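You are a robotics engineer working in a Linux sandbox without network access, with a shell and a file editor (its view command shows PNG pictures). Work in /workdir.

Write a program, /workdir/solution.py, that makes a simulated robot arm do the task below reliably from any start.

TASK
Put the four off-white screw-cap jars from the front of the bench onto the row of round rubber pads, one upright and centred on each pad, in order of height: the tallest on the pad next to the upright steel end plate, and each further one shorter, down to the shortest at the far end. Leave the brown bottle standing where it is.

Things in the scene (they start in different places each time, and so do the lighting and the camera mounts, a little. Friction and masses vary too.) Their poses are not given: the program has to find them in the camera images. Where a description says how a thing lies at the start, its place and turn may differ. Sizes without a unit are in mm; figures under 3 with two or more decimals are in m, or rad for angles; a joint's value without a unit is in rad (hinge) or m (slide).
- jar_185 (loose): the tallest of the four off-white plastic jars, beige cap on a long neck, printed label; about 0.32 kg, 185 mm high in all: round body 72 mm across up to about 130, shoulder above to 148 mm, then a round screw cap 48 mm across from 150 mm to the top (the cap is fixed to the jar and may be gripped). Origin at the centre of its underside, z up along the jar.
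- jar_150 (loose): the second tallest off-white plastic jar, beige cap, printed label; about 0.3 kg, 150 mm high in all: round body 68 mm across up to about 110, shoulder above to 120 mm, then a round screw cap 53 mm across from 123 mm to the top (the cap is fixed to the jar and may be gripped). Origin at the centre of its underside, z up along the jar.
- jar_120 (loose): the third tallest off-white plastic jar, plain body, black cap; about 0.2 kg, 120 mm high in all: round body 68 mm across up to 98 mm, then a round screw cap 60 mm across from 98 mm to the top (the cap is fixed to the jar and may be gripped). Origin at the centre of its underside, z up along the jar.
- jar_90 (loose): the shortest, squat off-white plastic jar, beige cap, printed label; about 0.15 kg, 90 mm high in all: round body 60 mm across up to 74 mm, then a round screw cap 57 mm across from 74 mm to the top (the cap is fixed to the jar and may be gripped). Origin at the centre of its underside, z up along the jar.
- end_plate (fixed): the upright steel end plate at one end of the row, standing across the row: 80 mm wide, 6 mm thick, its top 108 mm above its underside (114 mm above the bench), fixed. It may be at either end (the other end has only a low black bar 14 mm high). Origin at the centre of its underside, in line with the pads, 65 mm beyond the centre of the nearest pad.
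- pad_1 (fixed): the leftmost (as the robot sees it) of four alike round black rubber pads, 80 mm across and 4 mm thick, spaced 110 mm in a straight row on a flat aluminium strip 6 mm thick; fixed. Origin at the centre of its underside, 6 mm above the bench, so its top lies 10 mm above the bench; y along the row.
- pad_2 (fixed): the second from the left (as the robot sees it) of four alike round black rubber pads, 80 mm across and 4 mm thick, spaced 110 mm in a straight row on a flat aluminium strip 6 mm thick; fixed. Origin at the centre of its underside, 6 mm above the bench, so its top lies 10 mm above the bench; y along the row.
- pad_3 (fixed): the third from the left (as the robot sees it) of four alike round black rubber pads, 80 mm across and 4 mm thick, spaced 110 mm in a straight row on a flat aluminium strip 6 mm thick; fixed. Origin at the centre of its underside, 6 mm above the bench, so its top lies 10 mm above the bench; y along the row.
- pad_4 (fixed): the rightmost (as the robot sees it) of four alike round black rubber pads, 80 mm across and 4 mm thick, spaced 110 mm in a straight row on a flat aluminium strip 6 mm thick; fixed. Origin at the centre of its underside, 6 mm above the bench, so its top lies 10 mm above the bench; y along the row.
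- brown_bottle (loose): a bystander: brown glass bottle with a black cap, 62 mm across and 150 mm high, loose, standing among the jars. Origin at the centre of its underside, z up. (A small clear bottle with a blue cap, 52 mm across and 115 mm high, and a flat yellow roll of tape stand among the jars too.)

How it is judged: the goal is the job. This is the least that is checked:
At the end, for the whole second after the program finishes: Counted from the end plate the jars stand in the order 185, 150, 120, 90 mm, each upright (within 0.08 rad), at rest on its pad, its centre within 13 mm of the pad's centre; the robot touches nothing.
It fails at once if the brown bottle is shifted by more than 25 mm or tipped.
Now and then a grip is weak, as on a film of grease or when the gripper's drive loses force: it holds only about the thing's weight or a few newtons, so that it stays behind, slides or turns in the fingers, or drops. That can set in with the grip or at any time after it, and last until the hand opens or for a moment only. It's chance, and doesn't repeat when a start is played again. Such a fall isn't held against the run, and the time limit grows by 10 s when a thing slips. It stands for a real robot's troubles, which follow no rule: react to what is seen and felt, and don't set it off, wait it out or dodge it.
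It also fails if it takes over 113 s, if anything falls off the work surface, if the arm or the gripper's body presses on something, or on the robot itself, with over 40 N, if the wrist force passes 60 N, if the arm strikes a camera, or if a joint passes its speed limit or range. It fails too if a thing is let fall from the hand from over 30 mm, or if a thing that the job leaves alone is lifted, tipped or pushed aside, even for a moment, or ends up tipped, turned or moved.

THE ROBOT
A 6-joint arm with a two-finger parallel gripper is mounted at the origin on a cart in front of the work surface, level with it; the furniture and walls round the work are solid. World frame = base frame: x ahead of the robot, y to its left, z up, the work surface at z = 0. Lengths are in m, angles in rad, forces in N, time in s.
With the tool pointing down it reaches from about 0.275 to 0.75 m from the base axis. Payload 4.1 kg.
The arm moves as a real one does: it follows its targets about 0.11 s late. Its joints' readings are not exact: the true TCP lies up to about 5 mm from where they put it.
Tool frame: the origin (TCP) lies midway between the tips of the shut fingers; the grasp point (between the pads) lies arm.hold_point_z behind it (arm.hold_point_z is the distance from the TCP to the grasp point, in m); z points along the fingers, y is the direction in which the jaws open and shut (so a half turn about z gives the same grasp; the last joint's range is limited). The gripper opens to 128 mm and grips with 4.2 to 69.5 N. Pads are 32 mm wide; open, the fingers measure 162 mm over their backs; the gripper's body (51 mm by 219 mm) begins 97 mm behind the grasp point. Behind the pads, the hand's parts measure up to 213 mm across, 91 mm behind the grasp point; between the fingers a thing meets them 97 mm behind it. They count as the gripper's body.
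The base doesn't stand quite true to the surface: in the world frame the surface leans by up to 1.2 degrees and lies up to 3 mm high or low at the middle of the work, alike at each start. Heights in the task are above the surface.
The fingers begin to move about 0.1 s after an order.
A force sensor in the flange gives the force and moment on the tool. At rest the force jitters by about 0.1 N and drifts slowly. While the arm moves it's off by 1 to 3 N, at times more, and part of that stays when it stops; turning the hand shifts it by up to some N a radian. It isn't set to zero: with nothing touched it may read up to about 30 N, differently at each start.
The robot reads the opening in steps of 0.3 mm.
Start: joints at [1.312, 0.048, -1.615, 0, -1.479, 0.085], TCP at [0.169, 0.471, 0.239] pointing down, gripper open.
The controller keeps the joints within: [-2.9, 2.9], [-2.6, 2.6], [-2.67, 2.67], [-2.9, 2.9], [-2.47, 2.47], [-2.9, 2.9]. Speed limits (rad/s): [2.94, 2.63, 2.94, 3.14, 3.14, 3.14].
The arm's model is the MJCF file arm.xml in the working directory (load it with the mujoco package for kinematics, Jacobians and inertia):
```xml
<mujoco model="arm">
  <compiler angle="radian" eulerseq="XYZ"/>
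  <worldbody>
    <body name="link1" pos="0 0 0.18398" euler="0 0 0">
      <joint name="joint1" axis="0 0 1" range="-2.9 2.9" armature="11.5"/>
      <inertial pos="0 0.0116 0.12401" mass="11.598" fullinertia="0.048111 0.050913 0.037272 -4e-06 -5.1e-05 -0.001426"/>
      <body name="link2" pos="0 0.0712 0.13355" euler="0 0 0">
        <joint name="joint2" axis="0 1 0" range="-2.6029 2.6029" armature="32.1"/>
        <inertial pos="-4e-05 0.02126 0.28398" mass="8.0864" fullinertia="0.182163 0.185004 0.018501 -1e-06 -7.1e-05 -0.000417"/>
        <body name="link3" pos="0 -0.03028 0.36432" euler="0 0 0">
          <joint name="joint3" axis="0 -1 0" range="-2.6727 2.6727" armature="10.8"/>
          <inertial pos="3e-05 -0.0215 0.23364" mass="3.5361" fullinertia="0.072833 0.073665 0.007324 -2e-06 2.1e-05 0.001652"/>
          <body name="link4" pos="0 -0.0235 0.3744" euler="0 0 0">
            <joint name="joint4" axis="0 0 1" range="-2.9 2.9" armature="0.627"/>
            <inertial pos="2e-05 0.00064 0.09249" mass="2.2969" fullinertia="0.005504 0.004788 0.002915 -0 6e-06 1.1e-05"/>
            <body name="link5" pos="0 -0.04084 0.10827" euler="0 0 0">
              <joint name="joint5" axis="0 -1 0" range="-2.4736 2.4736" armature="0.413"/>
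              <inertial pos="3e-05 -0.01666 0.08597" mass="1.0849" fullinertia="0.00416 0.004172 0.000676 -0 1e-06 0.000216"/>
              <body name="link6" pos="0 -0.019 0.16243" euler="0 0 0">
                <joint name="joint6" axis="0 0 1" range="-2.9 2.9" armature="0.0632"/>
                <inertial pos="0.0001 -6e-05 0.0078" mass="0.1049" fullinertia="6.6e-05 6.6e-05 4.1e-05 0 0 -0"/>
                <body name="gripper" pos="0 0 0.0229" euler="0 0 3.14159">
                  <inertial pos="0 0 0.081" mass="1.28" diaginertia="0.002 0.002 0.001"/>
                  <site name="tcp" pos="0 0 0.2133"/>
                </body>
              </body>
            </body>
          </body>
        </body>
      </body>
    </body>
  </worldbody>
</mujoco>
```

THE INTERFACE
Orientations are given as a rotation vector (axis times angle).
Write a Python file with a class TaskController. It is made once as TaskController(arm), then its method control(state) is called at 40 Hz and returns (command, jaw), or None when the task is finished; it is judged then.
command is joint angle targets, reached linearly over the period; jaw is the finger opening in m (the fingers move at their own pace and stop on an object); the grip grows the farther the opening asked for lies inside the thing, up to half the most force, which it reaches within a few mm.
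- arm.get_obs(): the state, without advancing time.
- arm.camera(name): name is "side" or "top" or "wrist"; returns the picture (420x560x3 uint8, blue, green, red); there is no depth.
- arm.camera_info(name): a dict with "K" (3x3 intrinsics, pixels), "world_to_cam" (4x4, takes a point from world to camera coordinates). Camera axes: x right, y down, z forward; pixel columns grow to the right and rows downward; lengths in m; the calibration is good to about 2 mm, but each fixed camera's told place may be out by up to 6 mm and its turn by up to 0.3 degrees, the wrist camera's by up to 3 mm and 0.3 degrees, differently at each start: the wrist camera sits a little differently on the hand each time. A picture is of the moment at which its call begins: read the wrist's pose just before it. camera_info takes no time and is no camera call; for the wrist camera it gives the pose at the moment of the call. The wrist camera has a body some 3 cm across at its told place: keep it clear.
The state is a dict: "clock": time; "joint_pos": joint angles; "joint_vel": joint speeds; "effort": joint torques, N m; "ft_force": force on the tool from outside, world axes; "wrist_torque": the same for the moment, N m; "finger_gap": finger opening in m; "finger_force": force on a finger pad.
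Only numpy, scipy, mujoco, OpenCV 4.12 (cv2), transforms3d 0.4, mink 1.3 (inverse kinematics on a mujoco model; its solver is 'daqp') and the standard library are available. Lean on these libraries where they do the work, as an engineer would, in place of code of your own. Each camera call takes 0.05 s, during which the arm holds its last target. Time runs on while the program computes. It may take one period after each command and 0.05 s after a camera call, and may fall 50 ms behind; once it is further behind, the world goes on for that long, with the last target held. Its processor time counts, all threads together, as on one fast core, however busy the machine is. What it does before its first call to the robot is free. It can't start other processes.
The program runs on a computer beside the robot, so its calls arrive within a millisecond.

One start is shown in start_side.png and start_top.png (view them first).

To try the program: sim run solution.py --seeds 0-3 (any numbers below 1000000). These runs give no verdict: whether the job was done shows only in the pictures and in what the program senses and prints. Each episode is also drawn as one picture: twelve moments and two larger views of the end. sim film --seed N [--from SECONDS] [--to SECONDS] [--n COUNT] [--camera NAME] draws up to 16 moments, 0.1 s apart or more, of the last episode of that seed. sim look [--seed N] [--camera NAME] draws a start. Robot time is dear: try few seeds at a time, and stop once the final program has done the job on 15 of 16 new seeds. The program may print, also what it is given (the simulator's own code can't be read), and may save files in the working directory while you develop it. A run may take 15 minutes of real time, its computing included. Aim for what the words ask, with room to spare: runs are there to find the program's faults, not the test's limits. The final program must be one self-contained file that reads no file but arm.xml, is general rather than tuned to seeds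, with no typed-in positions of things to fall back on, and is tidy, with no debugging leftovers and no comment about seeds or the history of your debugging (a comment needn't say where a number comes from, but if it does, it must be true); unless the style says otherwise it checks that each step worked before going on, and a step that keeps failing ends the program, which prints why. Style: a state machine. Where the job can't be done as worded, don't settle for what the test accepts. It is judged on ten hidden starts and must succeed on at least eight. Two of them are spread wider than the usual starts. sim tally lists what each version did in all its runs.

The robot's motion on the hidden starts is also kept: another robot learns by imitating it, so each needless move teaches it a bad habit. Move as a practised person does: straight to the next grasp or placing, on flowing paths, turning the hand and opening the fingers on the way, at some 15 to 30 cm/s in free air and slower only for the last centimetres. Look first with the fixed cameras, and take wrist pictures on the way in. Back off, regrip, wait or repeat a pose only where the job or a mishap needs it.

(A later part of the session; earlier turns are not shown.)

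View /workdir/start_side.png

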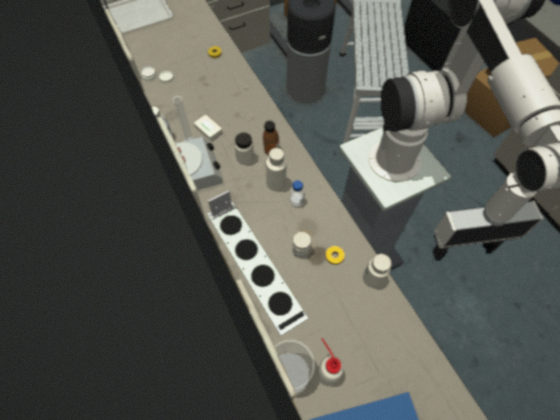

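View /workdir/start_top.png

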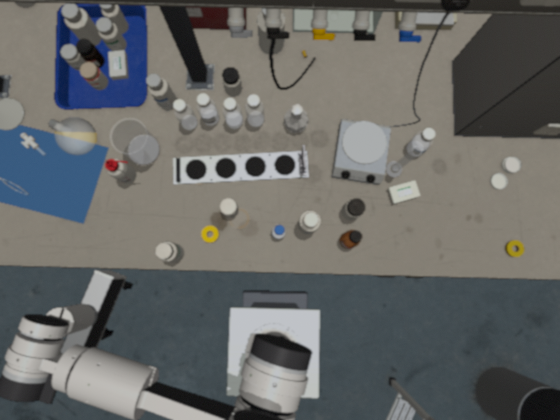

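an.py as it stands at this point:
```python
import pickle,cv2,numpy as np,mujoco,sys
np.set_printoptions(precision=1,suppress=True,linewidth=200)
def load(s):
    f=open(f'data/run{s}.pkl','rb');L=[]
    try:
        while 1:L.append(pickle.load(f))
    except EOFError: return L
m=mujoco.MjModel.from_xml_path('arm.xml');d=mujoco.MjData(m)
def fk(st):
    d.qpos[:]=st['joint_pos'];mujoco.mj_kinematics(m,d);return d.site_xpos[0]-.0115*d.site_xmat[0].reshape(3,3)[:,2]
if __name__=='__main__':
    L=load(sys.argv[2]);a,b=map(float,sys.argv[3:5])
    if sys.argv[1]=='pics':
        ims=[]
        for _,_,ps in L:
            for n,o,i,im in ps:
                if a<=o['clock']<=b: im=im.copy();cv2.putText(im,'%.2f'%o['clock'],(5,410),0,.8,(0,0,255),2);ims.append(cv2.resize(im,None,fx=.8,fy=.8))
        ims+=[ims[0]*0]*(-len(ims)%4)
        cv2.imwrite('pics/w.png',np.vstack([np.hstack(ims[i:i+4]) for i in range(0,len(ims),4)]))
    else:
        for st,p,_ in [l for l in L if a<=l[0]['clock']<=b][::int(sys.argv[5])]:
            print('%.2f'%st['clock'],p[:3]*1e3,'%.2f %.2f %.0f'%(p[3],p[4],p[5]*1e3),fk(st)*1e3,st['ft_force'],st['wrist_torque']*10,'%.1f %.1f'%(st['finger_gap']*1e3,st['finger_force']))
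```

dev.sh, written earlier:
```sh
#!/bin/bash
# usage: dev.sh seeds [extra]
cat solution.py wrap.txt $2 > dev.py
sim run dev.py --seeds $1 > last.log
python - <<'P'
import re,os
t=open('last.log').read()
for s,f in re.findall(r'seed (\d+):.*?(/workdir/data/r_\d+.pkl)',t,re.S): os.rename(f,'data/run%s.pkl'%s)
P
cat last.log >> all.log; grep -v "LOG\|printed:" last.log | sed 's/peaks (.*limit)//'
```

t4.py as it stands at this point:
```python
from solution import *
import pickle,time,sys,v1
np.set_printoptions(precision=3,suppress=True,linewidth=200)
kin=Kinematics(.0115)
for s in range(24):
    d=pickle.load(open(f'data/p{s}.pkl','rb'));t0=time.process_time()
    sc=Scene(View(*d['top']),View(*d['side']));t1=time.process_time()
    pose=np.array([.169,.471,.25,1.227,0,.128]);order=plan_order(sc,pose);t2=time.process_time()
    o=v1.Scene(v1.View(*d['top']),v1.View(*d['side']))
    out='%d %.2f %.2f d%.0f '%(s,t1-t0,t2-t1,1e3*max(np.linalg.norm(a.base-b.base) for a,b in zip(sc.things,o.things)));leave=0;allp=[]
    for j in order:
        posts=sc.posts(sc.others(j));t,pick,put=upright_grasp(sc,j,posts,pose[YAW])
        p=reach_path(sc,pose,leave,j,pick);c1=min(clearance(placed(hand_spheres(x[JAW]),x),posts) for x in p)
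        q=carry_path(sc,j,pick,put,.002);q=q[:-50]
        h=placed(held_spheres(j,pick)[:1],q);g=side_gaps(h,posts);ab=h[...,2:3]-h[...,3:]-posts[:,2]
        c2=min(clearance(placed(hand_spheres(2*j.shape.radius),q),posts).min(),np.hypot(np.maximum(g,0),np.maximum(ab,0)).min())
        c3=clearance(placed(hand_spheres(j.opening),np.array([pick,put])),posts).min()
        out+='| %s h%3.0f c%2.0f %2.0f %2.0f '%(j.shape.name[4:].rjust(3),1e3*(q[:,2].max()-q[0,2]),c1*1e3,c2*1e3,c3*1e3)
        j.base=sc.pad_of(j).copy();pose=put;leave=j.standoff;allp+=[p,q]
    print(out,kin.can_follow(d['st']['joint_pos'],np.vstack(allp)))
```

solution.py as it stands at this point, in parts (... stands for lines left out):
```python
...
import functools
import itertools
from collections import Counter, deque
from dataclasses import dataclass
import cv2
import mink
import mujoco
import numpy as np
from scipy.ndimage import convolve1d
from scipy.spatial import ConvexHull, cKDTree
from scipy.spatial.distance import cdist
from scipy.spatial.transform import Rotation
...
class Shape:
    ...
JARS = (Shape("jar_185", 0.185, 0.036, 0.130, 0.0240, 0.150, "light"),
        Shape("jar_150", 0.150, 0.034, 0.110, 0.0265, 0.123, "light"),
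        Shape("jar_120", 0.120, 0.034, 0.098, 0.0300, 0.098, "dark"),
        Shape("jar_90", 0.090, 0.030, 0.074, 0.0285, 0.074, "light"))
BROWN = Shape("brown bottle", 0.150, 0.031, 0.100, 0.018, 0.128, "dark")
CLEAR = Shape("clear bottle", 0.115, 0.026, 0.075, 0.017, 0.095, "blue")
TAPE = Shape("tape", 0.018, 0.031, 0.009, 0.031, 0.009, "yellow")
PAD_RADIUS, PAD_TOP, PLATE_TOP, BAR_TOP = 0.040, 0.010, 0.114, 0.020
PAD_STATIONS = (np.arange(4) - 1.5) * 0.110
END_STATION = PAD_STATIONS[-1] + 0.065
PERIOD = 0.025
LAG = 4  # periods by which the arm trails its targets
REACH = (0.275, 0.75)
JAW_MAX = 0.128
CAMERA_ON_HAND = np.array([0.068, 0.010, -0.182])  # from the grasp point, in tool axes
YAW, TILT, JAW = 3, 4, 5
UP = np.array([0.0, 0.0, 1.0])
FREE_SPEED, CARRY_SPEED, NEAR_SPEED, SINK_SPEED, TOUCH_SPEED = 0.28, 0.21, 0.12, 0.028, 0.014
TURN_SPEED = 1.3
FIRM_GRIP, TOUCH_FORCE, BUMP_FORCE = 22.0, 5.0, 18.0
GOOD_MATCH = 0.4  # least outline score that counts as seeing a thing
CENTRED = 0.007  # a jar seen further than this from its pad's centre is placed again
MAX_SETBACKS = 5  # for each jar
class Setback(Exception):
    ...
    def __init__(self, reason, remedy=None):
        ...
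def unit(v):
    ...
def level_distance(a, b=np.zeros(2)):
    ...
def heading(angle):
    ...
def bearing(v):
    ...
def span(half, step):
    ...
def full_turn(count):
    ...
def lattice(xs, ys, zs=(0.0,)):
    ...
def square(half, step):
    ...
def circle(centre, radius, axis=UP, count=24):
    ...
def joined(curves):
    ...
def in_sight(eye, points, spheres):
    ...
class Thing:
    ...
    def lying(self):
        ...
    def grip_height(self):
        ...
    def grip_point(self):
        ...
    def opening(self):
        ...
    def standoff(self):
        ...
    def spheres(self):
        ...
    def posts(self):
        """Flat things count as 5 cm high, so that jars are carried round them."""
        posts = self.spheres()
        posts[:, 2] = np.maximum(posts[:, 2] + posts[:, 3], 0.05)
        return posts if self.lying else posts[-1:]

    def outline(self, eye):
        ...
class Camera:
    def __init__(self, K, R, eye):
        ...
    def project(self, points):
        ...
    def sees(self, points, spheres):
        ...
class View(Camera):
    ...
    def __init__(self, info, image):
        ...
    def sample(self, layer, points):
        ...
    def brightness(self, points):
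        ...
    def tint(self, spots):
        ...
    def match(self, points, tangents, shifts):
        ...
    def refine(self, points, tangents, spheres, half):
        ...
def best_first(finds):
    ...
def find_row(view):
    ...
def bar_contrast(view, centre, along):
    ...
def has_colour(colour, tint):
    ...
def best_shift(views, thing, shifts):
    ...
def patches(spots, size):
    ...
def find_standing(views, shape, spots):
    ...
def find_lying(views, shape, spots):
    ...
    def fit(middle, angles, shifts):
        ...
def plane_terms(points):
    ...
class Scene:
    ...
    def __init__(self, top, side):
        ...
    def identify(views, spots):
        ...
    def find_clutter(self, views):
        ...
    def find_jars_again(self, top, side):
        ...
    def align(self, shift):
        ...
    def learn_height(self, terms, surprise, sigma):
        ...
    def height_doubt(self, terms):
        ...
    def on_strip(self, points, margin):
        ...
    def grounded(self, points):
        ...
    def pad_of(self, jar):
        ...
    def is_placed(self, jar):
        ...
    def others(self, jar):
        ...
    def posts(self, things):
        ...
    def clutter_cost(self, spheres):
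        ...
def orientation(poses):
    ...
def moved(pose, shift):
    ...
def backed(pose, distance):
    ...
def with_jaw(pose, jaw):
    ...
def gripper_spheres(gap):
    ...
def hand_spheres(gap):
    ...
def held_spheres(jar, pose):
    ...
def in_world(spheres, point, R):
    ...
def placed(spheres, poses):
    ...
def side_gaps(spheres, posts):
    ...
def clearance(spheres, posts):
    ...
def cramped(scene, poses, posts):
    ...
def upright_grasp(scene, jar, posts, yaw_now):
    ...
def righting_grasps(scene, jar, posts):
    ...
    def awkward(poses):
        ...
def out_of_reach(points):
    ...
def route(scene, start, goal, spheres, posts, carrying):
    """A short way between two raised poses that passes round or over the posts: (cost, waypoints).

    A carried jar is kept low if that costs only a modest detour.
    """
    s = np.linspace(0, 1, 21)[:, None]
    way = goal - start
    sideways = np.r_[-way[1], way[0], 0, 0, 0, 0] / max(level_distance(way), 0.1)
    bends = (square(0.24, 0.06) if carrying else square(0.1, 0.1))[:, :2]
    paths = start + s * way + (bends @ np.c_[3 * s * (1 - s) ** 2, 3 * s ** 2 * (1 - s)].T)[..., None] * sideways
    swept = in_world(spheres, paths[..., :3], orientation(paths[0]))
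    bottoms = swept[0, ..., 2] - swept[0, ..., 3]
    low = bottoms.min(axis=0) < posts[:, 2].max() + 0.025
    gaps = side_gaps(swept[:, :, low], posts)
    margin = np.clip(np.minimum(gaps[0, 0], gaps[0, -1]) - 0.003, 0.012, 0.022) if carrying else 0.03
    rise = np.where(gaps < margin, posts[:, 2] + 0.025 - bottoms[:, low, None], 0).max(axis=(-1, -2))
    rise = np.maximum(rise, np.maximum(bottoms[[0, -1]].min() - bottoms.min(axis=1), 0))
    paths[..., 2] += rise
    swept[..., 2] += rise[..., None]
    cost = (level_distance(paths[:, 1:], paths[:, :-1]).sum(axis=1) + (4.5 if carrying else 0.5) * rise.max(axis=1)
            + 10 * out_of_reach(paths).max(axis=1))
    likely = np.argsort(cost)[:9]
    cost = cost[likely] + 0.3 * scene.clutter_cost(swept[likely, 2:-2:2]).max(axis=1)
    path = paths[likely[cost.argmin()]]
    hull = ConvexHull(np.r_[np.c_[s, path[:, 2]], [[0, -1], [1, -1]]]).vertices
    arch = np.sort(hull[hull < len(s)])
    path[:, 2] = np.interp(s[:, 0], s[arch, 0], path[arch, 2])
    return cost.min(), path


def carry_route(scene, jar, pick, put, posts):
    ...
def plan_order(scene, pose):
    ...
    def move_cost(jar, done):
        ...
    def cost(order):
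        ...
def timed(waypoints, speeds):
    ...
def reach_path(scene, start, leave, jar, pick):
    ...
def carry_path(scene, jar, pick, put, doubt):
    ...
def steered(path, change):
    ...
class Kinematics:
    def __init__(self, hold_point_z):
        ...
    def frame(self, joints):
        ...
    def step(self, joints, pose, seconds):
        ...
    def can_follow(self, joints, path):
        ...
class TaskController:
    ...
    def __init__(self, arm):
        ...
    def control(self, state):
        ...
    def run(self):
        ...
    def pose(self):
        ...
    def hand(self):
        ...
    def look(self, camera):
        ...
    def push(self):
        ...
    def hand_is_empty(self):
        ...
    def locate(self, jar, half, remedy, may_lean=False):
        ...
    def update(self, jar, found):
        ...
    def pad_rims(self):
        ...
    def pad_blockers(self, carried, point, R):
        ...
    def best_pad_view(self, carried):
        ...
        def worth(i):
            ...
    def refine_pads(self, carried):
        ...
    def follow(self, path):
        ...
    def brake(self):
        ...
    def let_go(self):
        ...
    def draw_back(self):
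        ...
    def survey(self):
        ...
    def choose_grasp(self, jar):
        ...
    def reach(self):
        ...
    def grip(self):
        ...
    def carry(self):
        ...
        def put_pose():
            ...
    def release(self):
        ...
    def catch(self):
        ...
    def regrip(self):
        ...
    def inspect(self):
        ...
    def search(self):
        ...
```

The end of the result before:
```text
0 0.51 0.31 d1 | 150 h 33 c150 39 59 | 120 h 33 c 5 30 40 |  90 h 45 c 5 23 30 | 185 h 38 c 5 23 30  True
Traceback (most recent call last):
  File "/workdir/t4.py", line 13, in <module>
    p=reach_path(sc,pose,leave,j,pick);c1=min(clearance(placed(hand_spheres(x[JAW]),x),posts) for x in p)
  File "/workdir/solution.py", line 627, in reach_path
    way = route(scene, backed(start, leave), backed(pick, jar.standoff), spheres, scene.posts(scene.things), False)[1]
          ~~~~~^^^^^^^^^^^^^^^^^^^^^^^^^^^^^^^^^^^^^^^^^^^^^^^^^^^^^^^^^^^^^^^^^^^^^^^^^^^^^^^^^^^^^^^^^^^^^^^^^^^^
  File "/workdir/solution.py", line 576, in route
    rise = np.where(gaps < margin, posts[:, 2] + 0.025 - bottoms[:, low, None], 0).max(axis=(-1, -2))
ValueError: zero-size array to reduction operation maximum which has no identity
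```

```bash
cd /workdir; sed -i 's/bottoms\[:, low, None\], 0).max(axis=(-1, -2))/bottoms[:, low, None], 0).max(axis=(-1, -2), initial=0)/' solution.py
sed -i 's/c1=min(clearance(placed(hand_spheres(x\[JAW\]),x),posts)/c1=min(clearance(placed(hand_spheres(x[JAW]),x),posts[level_distance(posts,pose)>.01])/' t4.py; wc -l solution.py; tail -22 wrap.txt | head -8; OMP_NUM_THREADS=1 python t4.py
```

```text
999 solution.py
    def camera(s,n):
        o=s.a.get_obs();i=s.a.camera_info(n);im=s.a.camera(n);s.pics.append((n,o,i,im));return im
_TC=TaskController
class TaskController(_TC):
    def __init__(s,arm): _TC.__init__(s,_Arm(arm)); s._log=[]; s._fn='/workdir/data/r_%d.pkl'%_t.time_ns(); print('LOG',s._fn); s._f=open(s._fn,'wb'); s._ff=0
    def control(s,st):
        r=_TC.control(s,st)
        _p.dump((st,s.pose.copy(),s.arm.pics),s._f); s._f.flush(); s.arm.pics=[]
0 0.45 0.28 d1 | 150 h 33 c150 39 59 | 120 h 33 c40 30 40 |  90 h 45 c24 23 30 | 185 h 38 c30 23 30  True
1 0.43 0.26 d0 | 185 h 33 c69 23 34 | 120 h 75 c34 23 93 |  90 h 45 c25 23 30 | 150 h 58 c37 26 36  True
2 0.46 0.24 d0 | 185 h 33 c30 23 30 | 150 h 33 c31 29 31 | 120 h 45 c27 22 27 |  90 h 45 c31 26 33  True
3 0.45 0.27 d0 | 120 h 33 c111 37 104 | 185 h 33 c28 23 28 |  90 h 98 c30 27 31 | 150 h 36 c30 20 31  True
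4 0.48 0.25 d0 | 185 h 33 c56 23 36 |  90 h140 c32 23 52 | 150 h 33 c52 23 44 | 120 h 33 c30 29 32  True
5 0.49 0.26 d1 | 120 h 33 c38 50 38 | 185 h 33 c31 23 27 | 150 h140 c27 22 44 |  90 h 37 c25 26 30  True
6 0.45 0.24 d0 | 185 h 38 c29 21 29 |  90 h 33 c34 29 41 | 150 h 75 c57 24 48 | 120 h 33 c48 27 54  True
7 0.43 0.24 d0 |  90 h 62 c58 22 30 | 185 h 33 c27 23 27 | 150 h 33 c30 32 32 | 120 h 55 c25 24 29  True
8 0.47 0.26 d1 | 120 h139 c63 24 63 |  90 h 45 c25 22 39 | 150 h 33 c39 28 29 | 185 h 33 c29 23 33  True
9 0.48 0.27 d0 |  90 h 33 c23 29 48 | 185 h 33 c51 23 29 | 120 h 48 c29 23 40 | 150 h 33 c40 31 45  True
10 0.44 0.25 d0 | 150 h115 c65 22 30 | 185 h 33 c29 23 29 |  90 h 37 c29 22 29 | 120 h 33 c38 25 31  True
11 0.53 0.23 d0 | 120 h 33 c32 29 32 | 150 h 33 c34 30 34 | 185 h139 c53 13 31 |  90 h155 c31 14 42  True
12 0.41 0.23 d0 |  90 h 33 c35 23 34 | 120 h125 c34 16 34 | 150 h 33 c34 23 29 | 185 h139 c29 12 33  True
13 0.45 0.26 d0 | 120 h 33 c73 26 39 | 185 h 33 c46 23 35 |  90 h 45 c35 24 31 | 150 h 92 c31 23 29  True
14 0.46 0.25 d1 | 120 h 33 c30 36 32 |  90 h 45 c44 23 30 | 185 h 52 c30 23 26 | 150 h 36 c26 28 30  True
15 0.42 0.23 d1 | 185 h 33 c30 23 30 | 150 h 33 c44 36 36 | 120 h 85 c24 24 39 |  90 h 93 c26 25 32  True
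16 0.44 0.23 d0 | 185 h 45 c80 23 44 | 150 h 33 c44 28 36 | 120 h 41 c33 22 33 |  90 h 45 c25 22 32  True
17 0.48 0.27 d0 | 120 h 33 c55 33 55 | 185 h 33 c33 23 33 | 150 h140 c33 22 49 |  90 h 33 c32 24 32  True
18 0.46 0.26 d0 | 150 h 75 c30 22 30 | 185 h 33 c45 23 33 | 120 h115 c28 22 57 |  90 h 94 c25 25 48  True
19 0.43 0.24 d0 |  90 h 33 c29 29 29 | 185 h 75 c31 23 31 | 120 h 68 c47 27 67 | 150 h 75 c30 25 30  True
20 0.47 0.27 d0 | 185 h 45 c73 23 30 |  90 h 33 c30 24 29 | 120 h125 c31 10 30 | 150 h 75 c30 24 33  True
21 0.44 0.25 d0 | 150 h 33 c99 28 96 | 185 h 83 c57 22 34 |  90 h 33 c29 27 29 | 120 h125 c28 23 46  True
22 0.47 0.24 d0 | 120 h 33 c105 31 54 | 185 h139 c50 16 25 | 150 h140 c25 24 47 |  90 h 33 c29 24 29  True
23 0.56 0.26 d0 | 120 h 33 c57 27 30 | 185 h 33 c30 23 42 |  90 h 33 c29 29 29 | 150 h155 c30 13 30  True
```

```bash
cd /workdir; sed -i 's/s = np.linspace(0, 1, 21)\[:, None\]/s = np.linspace(0, 1, 41)[:, None]/; s/swept\[likely, 2:-2:2\]/swept[likely, 4:-4:4]/; s/Flat things count as 5 cm high/Flat things count as 35 mm high/; s/posts\[:, 2\] + posts\[:, 3\], 0.05)/posts[:, 2] + posts[:, 3], 0.035)/' solution.py; OMP_NUM_THREADS=1 python t4.py | sed -n '12,13p;21,24p'; ./dev.sh 11-14
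```

```text
11 0.56 0.37 d0 | 120 h 33 c32 29 32 | 150 h 33 c34 30 34 | 185 h139 c53 18 31 |  90 h155 c31 14 42  True
12 0.42 0.37 d0 |  90 h 33 c36 23 34 | 120 h125 c34 21 34 | 150 h 33 c34 23 29 | 185 h139 c29 17 33  True
20 0.50 0.39 d0 | 185 h 45 c73 23 30 |  90 h 33 c30 24 29 | 120 h125 c31 17 30 | 150 h 60 c30 24 33  True
21 0.46 0.39 d0 | 150 h 33 c99 28 99 | 185 h 83 c57 22 34 |  90 h 33 c29 27 29 | 120 h125 c28 21 46  True
22 0.49 0.38 d0 | 120 h 33 c105 31 54 | 185 h139 c50 20 25 | 150 h140 c25 24 47 |  90 h 33 c29 24 29  True
23 0.60 0.40 d0 | 120 h 33 c57 27 30 | 185 h 33 c30 23 42 |  90 h 33 c29 29 29 | 150 h155 c31 11 30  True
seed 11: ran (36.89 s, 0.89 s of it while the program computed)
  : {'wrist_N': 21.95, 'joint_speed': 0.28}
      2.62 jar_120 [0.405 0.168 0.   ] 0.78 [14.7 -4.9 -5.5]  
      touch 2.9 rise 33 padscore 0.97 [-3.3 11.9  3. ]
      6.82 jar_120 [0.567 0.253 0.008] 0.80 [ 0.5  1.6 -0.1]  PADERR 1.7
      7.59 jar_150 [ 0.362  0.254 -0.004] 0.69 [-5.3 -0.6 -5.4]  
      touch -1.9 rise 34 padscore 0.98 [-5.7  8.1  7.5]
      12.62 jar_150 [0.557 0.141 0.006] 0.77 [-0.  -0.2  0.8]  PADERR 0.2
      13.94 jar_185 [ 0.543 -0.216 -0.007] 0.74 [-6.  -6.6 -2.4]  
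    15.9 s, carry: the grip on jar_185 is failing
      19.37 jar_185 [ 0.532 -0.213 -0.008] 0.67 [ 2.3  2.7 -9.1]  
      touch 0.1 rise 141 padscore 0.98 [-6.8  8.3  9.3]
      25.32 jar_185 [0.545 0.036 0.004] 0.81 [ 2.2  0.5 -1.3]  PADERR 2.3
      26.99 jar_90 [ 0.408 -0.387 -0.011] 0.67 [-12.2  -5.4  -1.3]  
      touch 2.7 rise 163 padscore 0.97 [-7.5  9.  12.2]
      35.54 jar_90 [0.576 0.363 0.008] 0.74 [ 2.4  3.2 -1.6]  PADERR 4.0
    Every jar was seen standing centred on its pad.
seed 12: ran (30.55 s, 0.78 s of it while the program computed)
  : {'wrist_N': 18.09, 'joint_speed': 0.27}
      2.55 jar_90 [0.42  0.169 0.   ] 0.68 [ 2.  -6.1 -4. ]  
      touch 2.6 rise 33 padscore 0.98 [-1.6 10.4  7.8]
      6.92 jar_90 [0.546 0.284 0.011] 0.69 [0.5 0.5 1.9]  PADERR 0.7
      7.78 jar_120 [0.42  0.467 0.001] 0.67 [-1.8 -2.4  1.8]  
      touch -1.3 rise 71 padscore 0.98 [-2.   7.4 11.3]
      14.00 jar_120 [0.538 0.173 0.01 ] 0.79 [-1.1 -0.2 -1.4]  PADERR 1.1
      15.97 jar_185 [ 0.344 -0.328 -0.007] 0.65 [-8.3 -5.6 -3.9]  
      touch -0.2 rise 143 padscore 0.99 [-2.9  7.9 12.2]
      22.40 jar_185 [ 0.522 -0.046  0.007] 0.73 [-0.4  1.  -3.1]  PADERR 1.1
      23.20 jar_150 [ 0.55  -0.25  -0.006] 0.67 [-7.3 -6.5 -7.9]  
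      touch 0.3 rise 83 padscore 0.98 [-3.2  7.4 13.1]
      29.20 jar_150 [0.529 0.064 0.008] 0.74 [-1.6  1.7 -5.7]  PADERR 2.3
    Every jar was seen standing centred on its pad.
seed 13: ran (29.32 s, 0.79 s of it while the program computed)
  : {'wrist_N': 16.65, 'joint_speed': 0.36}
      2.09 jar_120 [0.414 0.369 0.   ] 0.68 [ 0.4 -8.2  0.4]  
      touch -1.9 rise 33 padscore 0.98 [-1.3 -3.6  5.1]
      7.94 jar_120 [0.602 0.028 0.009] 0.68 [ 0.2  0.3 -0.8]  PADERR 0.4
      8.72 jar_185 [ 0.437  0.109 -0.   ] 0.68 [-2.7  2.7 -5.7]  
      touch 2.6 rise 33 padscore 0.97 [-2.8  7.6 11.4]
      13.54 jar_185 [0.613 0.247 0.011] 0.61 [ 0.9 -0.3 -1.9]  PADERR 0.9
      15.92 jar_90 [ 0.526 -0.357 -0.007] 0.62 [-6.9  2.7 -0.9]  
      touch 0.7 rise 48 padscore 0.0 [-3.   8.4 12.4]
      20.69 jar_90 [ 0.596 -0.083  0.007] 0.63 [-1.7 -0.5 -1.2]  PADERR 1.8
      21.44 jar_150 [ 0.438 -0.174 -0.006] 0.64 [-8.2  2.5 -0.6]  
      touch 0.3 rise 95 padscore 0.96 [-2.9  8.9 12.6]
      27.97 jar_150 [0.603 0.136 0.01 ] 0.66 [-2.5 -1.2 -2.4]  PADERR 2.7
    Every jar was seen standing centred on its pad.
seed 14: ran (29.84 s, 0.89 s of it while the program computed)
  : {'wrist_N': 16.78, 'joint_speed': 0.41}
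      2.52 jar_120 [0.401 0.2   0.   ] 0.80 [ 0.6 -9.1 -2. ]  
      touch 0.3 rise 33 padscore 0.83 [-1.7 -0.2 -1.1]
      7.67 jar_120 [0.651 0.037 0.008] 0.68 [-0.8  0.  -2.8]  PADERR 0.8
      9.64 jar_90 [ 0.426 -0.44  -0.001] 0.62 [ -4.5   0.8 -11.5]  
      touch 2.4 rise 49 padscore 0.97 [-4.1  7.5 12.3]
      15.27 jar_90 [ 0.66  -0.072  0.006] 0.67 [-1.  -0.3 -0.5]  PADERR 1.1
      16.04 jar_185 [ 0.52  -0.055 -0.005] 0.58 [ -0.4   3.8 -10.5]  
      touch 0.6 rise 54 padscore 0.98 [-4.7  7.7 13.1]
      21.54 jar_185 [0.638 0.257 0.01 ] 0.79 [-1.2 -3.7 -2.7]  PADERR 3.9
      22.69 jar_150 [ 0.335  0.276 -0.002] 0.63 [ 2.5  4.6 -1. ]  
      touch -0.1 rise 37 padscore 0.95 [-4.6  7.8 13.1]
      28.49 jar_150 [0.646 0.147 0.008] 0.65 [ 0.  -1.1 -2.3]  PADERR 1.1
    Every jar was seen standing centred on its pad.
seed 11 drawn, picture: /workdir/pics/film_41_11.png
seed 12 drawn, picture: /workdir/pics/film_41_12.png
seed 13 drawn, picture: /workdir/pics/film_41_13.png
seed 14 drawn, picture: /workdir/pics/film_41_14.png
4 run
```

```bash
cd /workdir; python an.py log 11 15.5 20.6 3; python an.py pics 11 13 26; sim film --seed 11 --from 15.4 --to 21 --n 12
```

View /workdir/pics/w.png

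View /workdir/pics/film_41_11.png

```text
15.52 [ 536.6 -222.5  112.9] 2.02 0.00 36 [ 536.7 -222.5  107.5] [-3.8  3.4 -6. ] [-0.7 -0.9  0. ] 69.6 34.7
15.59 [ 536.4 -222.2  119.3] 2.02 0.00 36 [ 535.6 -222.2  108.9] [-3.2  3.2 -6.6] [-0.5 -0.2  0.1] 69.6 34.7
15.67 [ 535.6 -220.7  127.6] 2.02 0.00 36 [ 535.1 -221.9  113.1] [-3.5  3.7 -6.2] [-0.6 -0.4  0. ] 69.6 34.7
15.74 [ 533.6 -217.1  137.1] 2.02 0.00 36 [ 535.2 -221.5  120.4] [-3.3  1.7 -6.4] [-0.9 -0.6  0. ] 69.6 34.7
15.82 [ 530.4 -210.7  146.8] 2.01 0.00 36 [ 535.  -219.8  130. ] [-3.3  2.3 -6.5] [-1.4 -1.   0. ] 69.6 34.7
15.89 [ 526.3 -201.6  156.4] 2.00 0.00 36 [ 533.6 -215.7  140.6] [-3.7  0.9 -4.8] [-1.5 -0.9  0.1] 69.9 22.5
15.97 [ 524.2 -196.8  161.3] 2.00 0.00 36 [ 530.6 -208.6  151.2] [-2.6  2.4 -6.8] [ 0.3 -0.2  0.1] 69.6 34.8
16.04 [ 524.3 -196.9  161.3] 2.00 0.00 36 [ 527.  -200.3  160.6] [-3.3  5.4 -4.9] [0.9 0.4 0.1] 69.6 34.7
16.12 [ 524.7 -197.9  161.3] 2.00 0.00 36 [ 525.7 -196.   166.1] [-3.7  4.5 -5.2] [ 1.1  0.3 -0. ] 69.6 34.7
16.19 [ 525.8 -200.3  161.3] 2.00 0.00 36 [ 525.7 -195.9  166.4] [-3.8  4.  -4.6] [ 0.4 -0.3  0.1] 69.6 34.7
16.27 [ 527.4 -203.9  161.3] 2.00 0.00 36 [ 525.6 -197.5  163.5] [-3.2  2.7 -6.5] [ 0.  -0.2  0. ] 69.6 34.7
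16.34 [ 529.2 -207.9  161.3] 2.01 0.00 36 [ 525.9 -200.6  160.3] [-2.7  3.1 -5.9] [-0.2 -0.1 -0. ] 69.6 34.7
16.42 [ 530.6 -211.   161.3] 2.01 0.00 36 [ 527.2 -204.8  158.6] [-4.8  4.6 -6.2] [-0.5 -0.4  0. ] 69.6 34.7
16.49 [ 531.3 -212.7  161.3] 2.01 0.00 36 [ 529.2 -209.1  158.5] [-4.2  2.1 -6.1] [-0.9 -0.7  0. ] 69.6 34.7
16.57 [ 531.5 -213.1  161.3] 2.01 0.00 36 [ 531.  -212.3  159.3] [-3.2  2.9 -6. ] [-1.2 -0.9 -0. ] 69.6 34.7
16.64 [ 531.5 -213.1  158.5] 2.01 0.00 36 [ 531.8 -213.6  160.2] [-3.7  3.4 -5.4] [-1.  -0.6  0.1] 69.6 34.7
16.72 [ 531.5 -213.1  156.1] 2.01 0.00 36 [ 531.7 -213.7  160.1] [-4.5  3.3 -4.6] [-0.6 -0.3  0.1] 69.6 34.7
16.79 [ 531.5 -213.1  154.2] 2.01 0.00 36 [ 531.7 -213.7  158.4] [-4.3  2.8 -6.1] [-0.6 -0.7  0.1] 69.6 34.7
16.87 [ 531.5 -213.1  152.6] 2.01 0.00 36 [ 531.2 -213.4  156.1] [-3.3  4.1 -5.1] [-0.5 -0.3 -0.1] 69.6 34.7
16.94 [ 531.5 -213.1  151.1] 2.01 0.00 36 [ 530.9 -213.2  154. ] [-3.2  3.2 -5.9] [-0.4 -0.2  0. ] 69.6 34.7
17.02 [ 531.5 -213.1  149.6] 2.01 0.00 36 [ 531.1 -213.1  152.4] [-3.3  2.7 -5.7] [-0.5 -0.4  0.1] 69.6 34.7
17.09 [ 531.5 -213.1  148.1] 2.01 0.00 36 [ 531.4 -213.1  150.9] [-3.5  3.2 -5.8] [-0.5 -0.5  0.1] 69.6 34.7
17.17 [ 531.5 -213.1  146.6] 2.01 0.00 36 [ 531.6 -213.1  149.3] [-3.5  1.5 -5.5] [-0.4 -0.6  0.2] 69.6 34.7
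17.24 [ 531.5 -213.1  145.1] 2.01 0.00 36 [ 531.6 -213.1  147.7] [-3.5  3.2 -5.2] [-0.5 -0.5  0.1] 69.6 34.7
17.32 [ 531.5 -213.1  143.6] 2.01 0.00 36 [ 531.5 -213.   146.1] [-4.3  3.2 -6. ] [-0.5 -0.6  0.2] 69.6 34.7
17.39 [ 531.5 -213.1  142.1] 2.01 0.00 36 [ 531.5 -213.   144.6] [-3.7  2.6 -5.9] [-0.5 -0.5  0.1] 69.6 34.7
17.47 [ 531.5 -213.1  140.6] 2.01 0.00 36 [ 531.5 -213.   143.1] [-3.8  2.6 -6.1] [-0.5 -0.5  0. ] 69.6 34.7
17.54 [ 531.5 -213.1  139.1] 2.01 0.00 36 [ 531.5 -213.1  141.7] [-2.6  2.9 -5.9] [-0.5 -0.4 -0. ] 69.6 34.7
17.62 [ 531.5 -213.1  137.6] 2.01 0.00 36 [ 531.6 -213.1  140.2] [-1.9  3.4 -5.8] [-0.5 -0.4 -0.1] 69.6 34.7
17.69 [ 531.5 -213.1  136.1] 2.01 0.00 36 [ 531.6 -213.1  138.6] [-2.6  2.5 -5.3] [-0.5 -0.4 -0. ] 69.6 34.7
17.77 [ 531.5 -213.1  134.6] 2.01 0.00 36 [ 531.5 -213.1  137.1] [-3.2  3.1 -5.1] [-0.5 -0.5  0. ] 69.6 34.7
17.84 [ 531.5 -213.1  133.1] 2.01 0.00 36 [ 531.5 -213.1  135.6] [-3.3  2.9 -5.6] [-0.5 -0.5  0. ] 69.6 34.7
17.92 [ 531.5 -213.1  131.6] 2.01 0.00 36 [ 531.5 -213.1  134.1] [-4.   3.3 -4.7] [-0.5 -0.4  0. ] 69.6 34.7
17.99 [ 531.5 -213.1  130.1] 2.01 0.00 36 [ 531.5 -213.1  132.6] [-3.4  2.5 -5.6] [-0.5 -0.4  0. ] 69.6 34.7
18.07 [ 531.5 -213.1  128.6] 2.01 0.00 36 [ 531.5 -213.1  131.1] [-3.2  2.9 -6.2] [-0.5 -0.5 -0. ] 69.6 34.7
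18.14 [ 531.5 -213.1  127.1] 2.01 0.00 36 [ 531.5 -213.1  129.6] [-3.7  2.6 -5.5] [-0.5 -0.4  0.1] 69.6 34.7
18.22 [ 531.5 -213.1  125.6] 2.01 0.00 36 [ 531.5 -213.1  128.1] [-4.   3.2 -6.2] [-0.6 -0.5  0.1] 69.6 34.7
18.29 [ 531.5 -213.1  124.1] 2.01 0.00 36 [ 531.5 -213.1  126.6] [-3.8  2.7 -5.7] [-0.5 -0.4  0.1] 69.6 34.7
18.37 [ 531.5 -213.1  122.6] 2.01 0.00 36 [ 531.5 -213.1  125.1] [-3.5  3.  -5.7] [-0.5 -0.5  0.1] 69.6 34.7
18.44 [ 531.5 -213.1  121.1] 2.01 0.00 36 [ 531.5 -213.1  123.6] [-3.9  2.8 -6.1] [-0.5 -0.4 -0. ] 69.6 34.7
18.52 [ 531.5 -213.1  119.6] 2.01 0.00 36 [ 531.5 -213.1  122.1] [-3.7  2.9 -5.7] [-0.5 -0.4  0. ] 69.6 34.7
18.59 [ 531.5 -213.1  118.1] 2.01 0.00 36 [ 531.5 -213.1  120.6] [-3.5  3.6 -5.6] [-0.5 -0.5 -0. ] 69.6 34.7
18.67 [ 531.5 -213.1  116.6] 2.01 0.00 36 [ 531.5 -213.1  119.1] [-3.3  3.4 -6. ] [-0.5 -0.4 -0. ] 69.6 34.7
18.74 [ 531.5 -213.1  115.1] 2.01 0.00 36 [ 531.5 -213.1  117.6] [-3.4  3.9 -5.2] [-0.5 -0.3 -0.1] 69.6 34.7
18.82 [ 531.5 -213.1  113.6] 2.01 0.00 36 [ 531.5 -213.1  116.1] [-3.8  3.4 -4.9] [-0.5 -0.4  0.1] 69.6 34.7
18.89 [ 531.5 -213.1  112.1] 2.01 0.00 36 [ 531.5 -213.1  114.6] [-3.2  3.1 -4.9] [-0.5 -0.4  0. ] 69.6 34.7
18.97 [ 531.5 -213.1  113.3] 2.01 0.00 104 [ 531.6 -213.1  113.3] [-5.   5.3  6.7] [3.2 1.7 0. ] 69.6 34.8
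19.04 [ 531.5 -213.1  113.3] 2.01 0.00 104 [ 531.7 -213.1  113.1] [-7.6  6.1 17.5] [ 4.7 10.4 -0.3] 69.6 34.8
19.12 [ 531.5 -213.1  113.3] 2.01 0.00 104 [ 531.8 -213.2  113.2] [-4.   3.2 -3.3] [-0.5 -0.4  0.1] 74.2 0.0
19.19 [ 531.5 -213.1  113.3] 2.01 0.00 104 [ 531.8 -213.2  113.1] [-3.8  3.2 -3.1] [-0.4 -0.4  0.1] 87.6 0.0
19.27 [ 531.5 -213.1  113.3] 2.01 0.00 104 [ 531.8 -213.2  113.1] [-3.6  3.1 -3.4] [-0.4 -0.3  0.1] 100.1 0.0
19.34 [ 531.5 -213.1  113.3] 2.01 0.00 104 [ 531.7 -213.2  113.1] [-3.6  3.1 -3.3] [-0.4 -0.4 -0. ] 103.2 0.0
19.47 [ 531.6 -213.   113.2] 2.01 0.00 104 [ 531.7 -213.2  113. ] [-3.6  3.7 -3.5] [-0.5 -0.4  0. ] 103.9 0.0
19.54 [ 531.9 -212.7  112.7] 2.01 0.00 104 [ 531.7 -213.2  113. ] [-3.6  3.2 -3.3] [-0.4 -0.4  0. ] 103.9 0.0
19.62 [ 532.4 -212.1  111.6] 2.01 0.00 104 [ 531.7 -213.1  113. ] [-3.7  3.1 -3.3] [-0.5 -0.4  0.1] 103.9 0.0
19.69 [ 532.9 -211.5  110. ] 2.01 0.00 104 [ 531.9 -212.8  112.9] [-3.3  2.9 -3.5] [-0.5 -0.2 -0. ] 103.9 0.0
19.77 [ 533.4 -210.9  108.4] 2.01 0.00 104 [ 532.7 -212.3  112. ] [-3.2  2.7 -3.3] [-0.4 -0.4  0.1] 103.9 0.0
19.84 [ 533.7 -210.5  107.2] 2.01 0.00 104 [ 533.3 -211.6  110.2] [-3.7  2.5 -3.4] [-0.4 -0.4  0.1] 103.9 0.0
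19.92 [ 533.8 -210.4  106.6] 2.01 0.00 104 [ 533.4 -210.9  108.1] [-3.3  2.5 -3.1] [-0.4 -0.3  0.1] 103.9 0.0
19.99 [ 533.8 -210.4  106.4] 2.01 0.00 36 [ 533.4 -210.3  106.4] [-3.1  3.2 -3.8] [-0.3 -0.4  0. ] 103.9 0.0
20.07 [ 533.8 -210.4  106.4] 2.01 0.00 36 [ 533.3 -210.2  105.7] [-3.7  2.5 -3.5] [-0.3 -0.4  0. ] 103.9 0.0
20.14 [ 533.8 -210.4  106.4] 2.01 0.00 36 [ 533.4 -210.2  105.7] [-3.3  2.9 -3.4] [-0.4 -0.4 -0. ] 99.3 0.0
20.22 [ 533.8 -210.4  106.4] 2.01 0.00 36 [ 533.4 -210.3  105.7] [-3.2  3.3 -3.5] [-0.5 -0.4 -0. ] 86.0 0.0
20.29 [ 533.8 -210.4  106.4] 2.01 0.00 36 [ 533.4 -210.3  105.8] [-4.1  3.7 -3.6] [ 0.   0.7 -0.1] 70.7 0.2
20.37 [ 533.8 -210.4  106.5] 2.01 0.00 36 [ 533.6 -210.2  105.9] [-3.2  3.  -5.8] [-0.5 -0.9  0. ] 69.9 34.7
20.44 [ 533.8 -210.4  106.9] 2.01 0.00 36 [ 533.7 -210.2  106. ] [-3.7  3.  -6.4] [-0.4 -0.5  0.1] 69.9 34.7
20.52 [ 533.8 -210.4  108.6] 2.01 0.00 36 [ 533.7 -210.2  106.1] [-3.6  2.9 -6.1] [-0.5 -0.4  0.1] 69.9 34.7
20.59 [ 533.8 -210.4  112.5] 2.01 0.00 36 [ 533.6 -210.2  106.7] [-3.3  3.1 -6.6] [-0.5 -0.7  0.1] 69.9 34.7
picture: /workdir/pics/part_0_11.png
```

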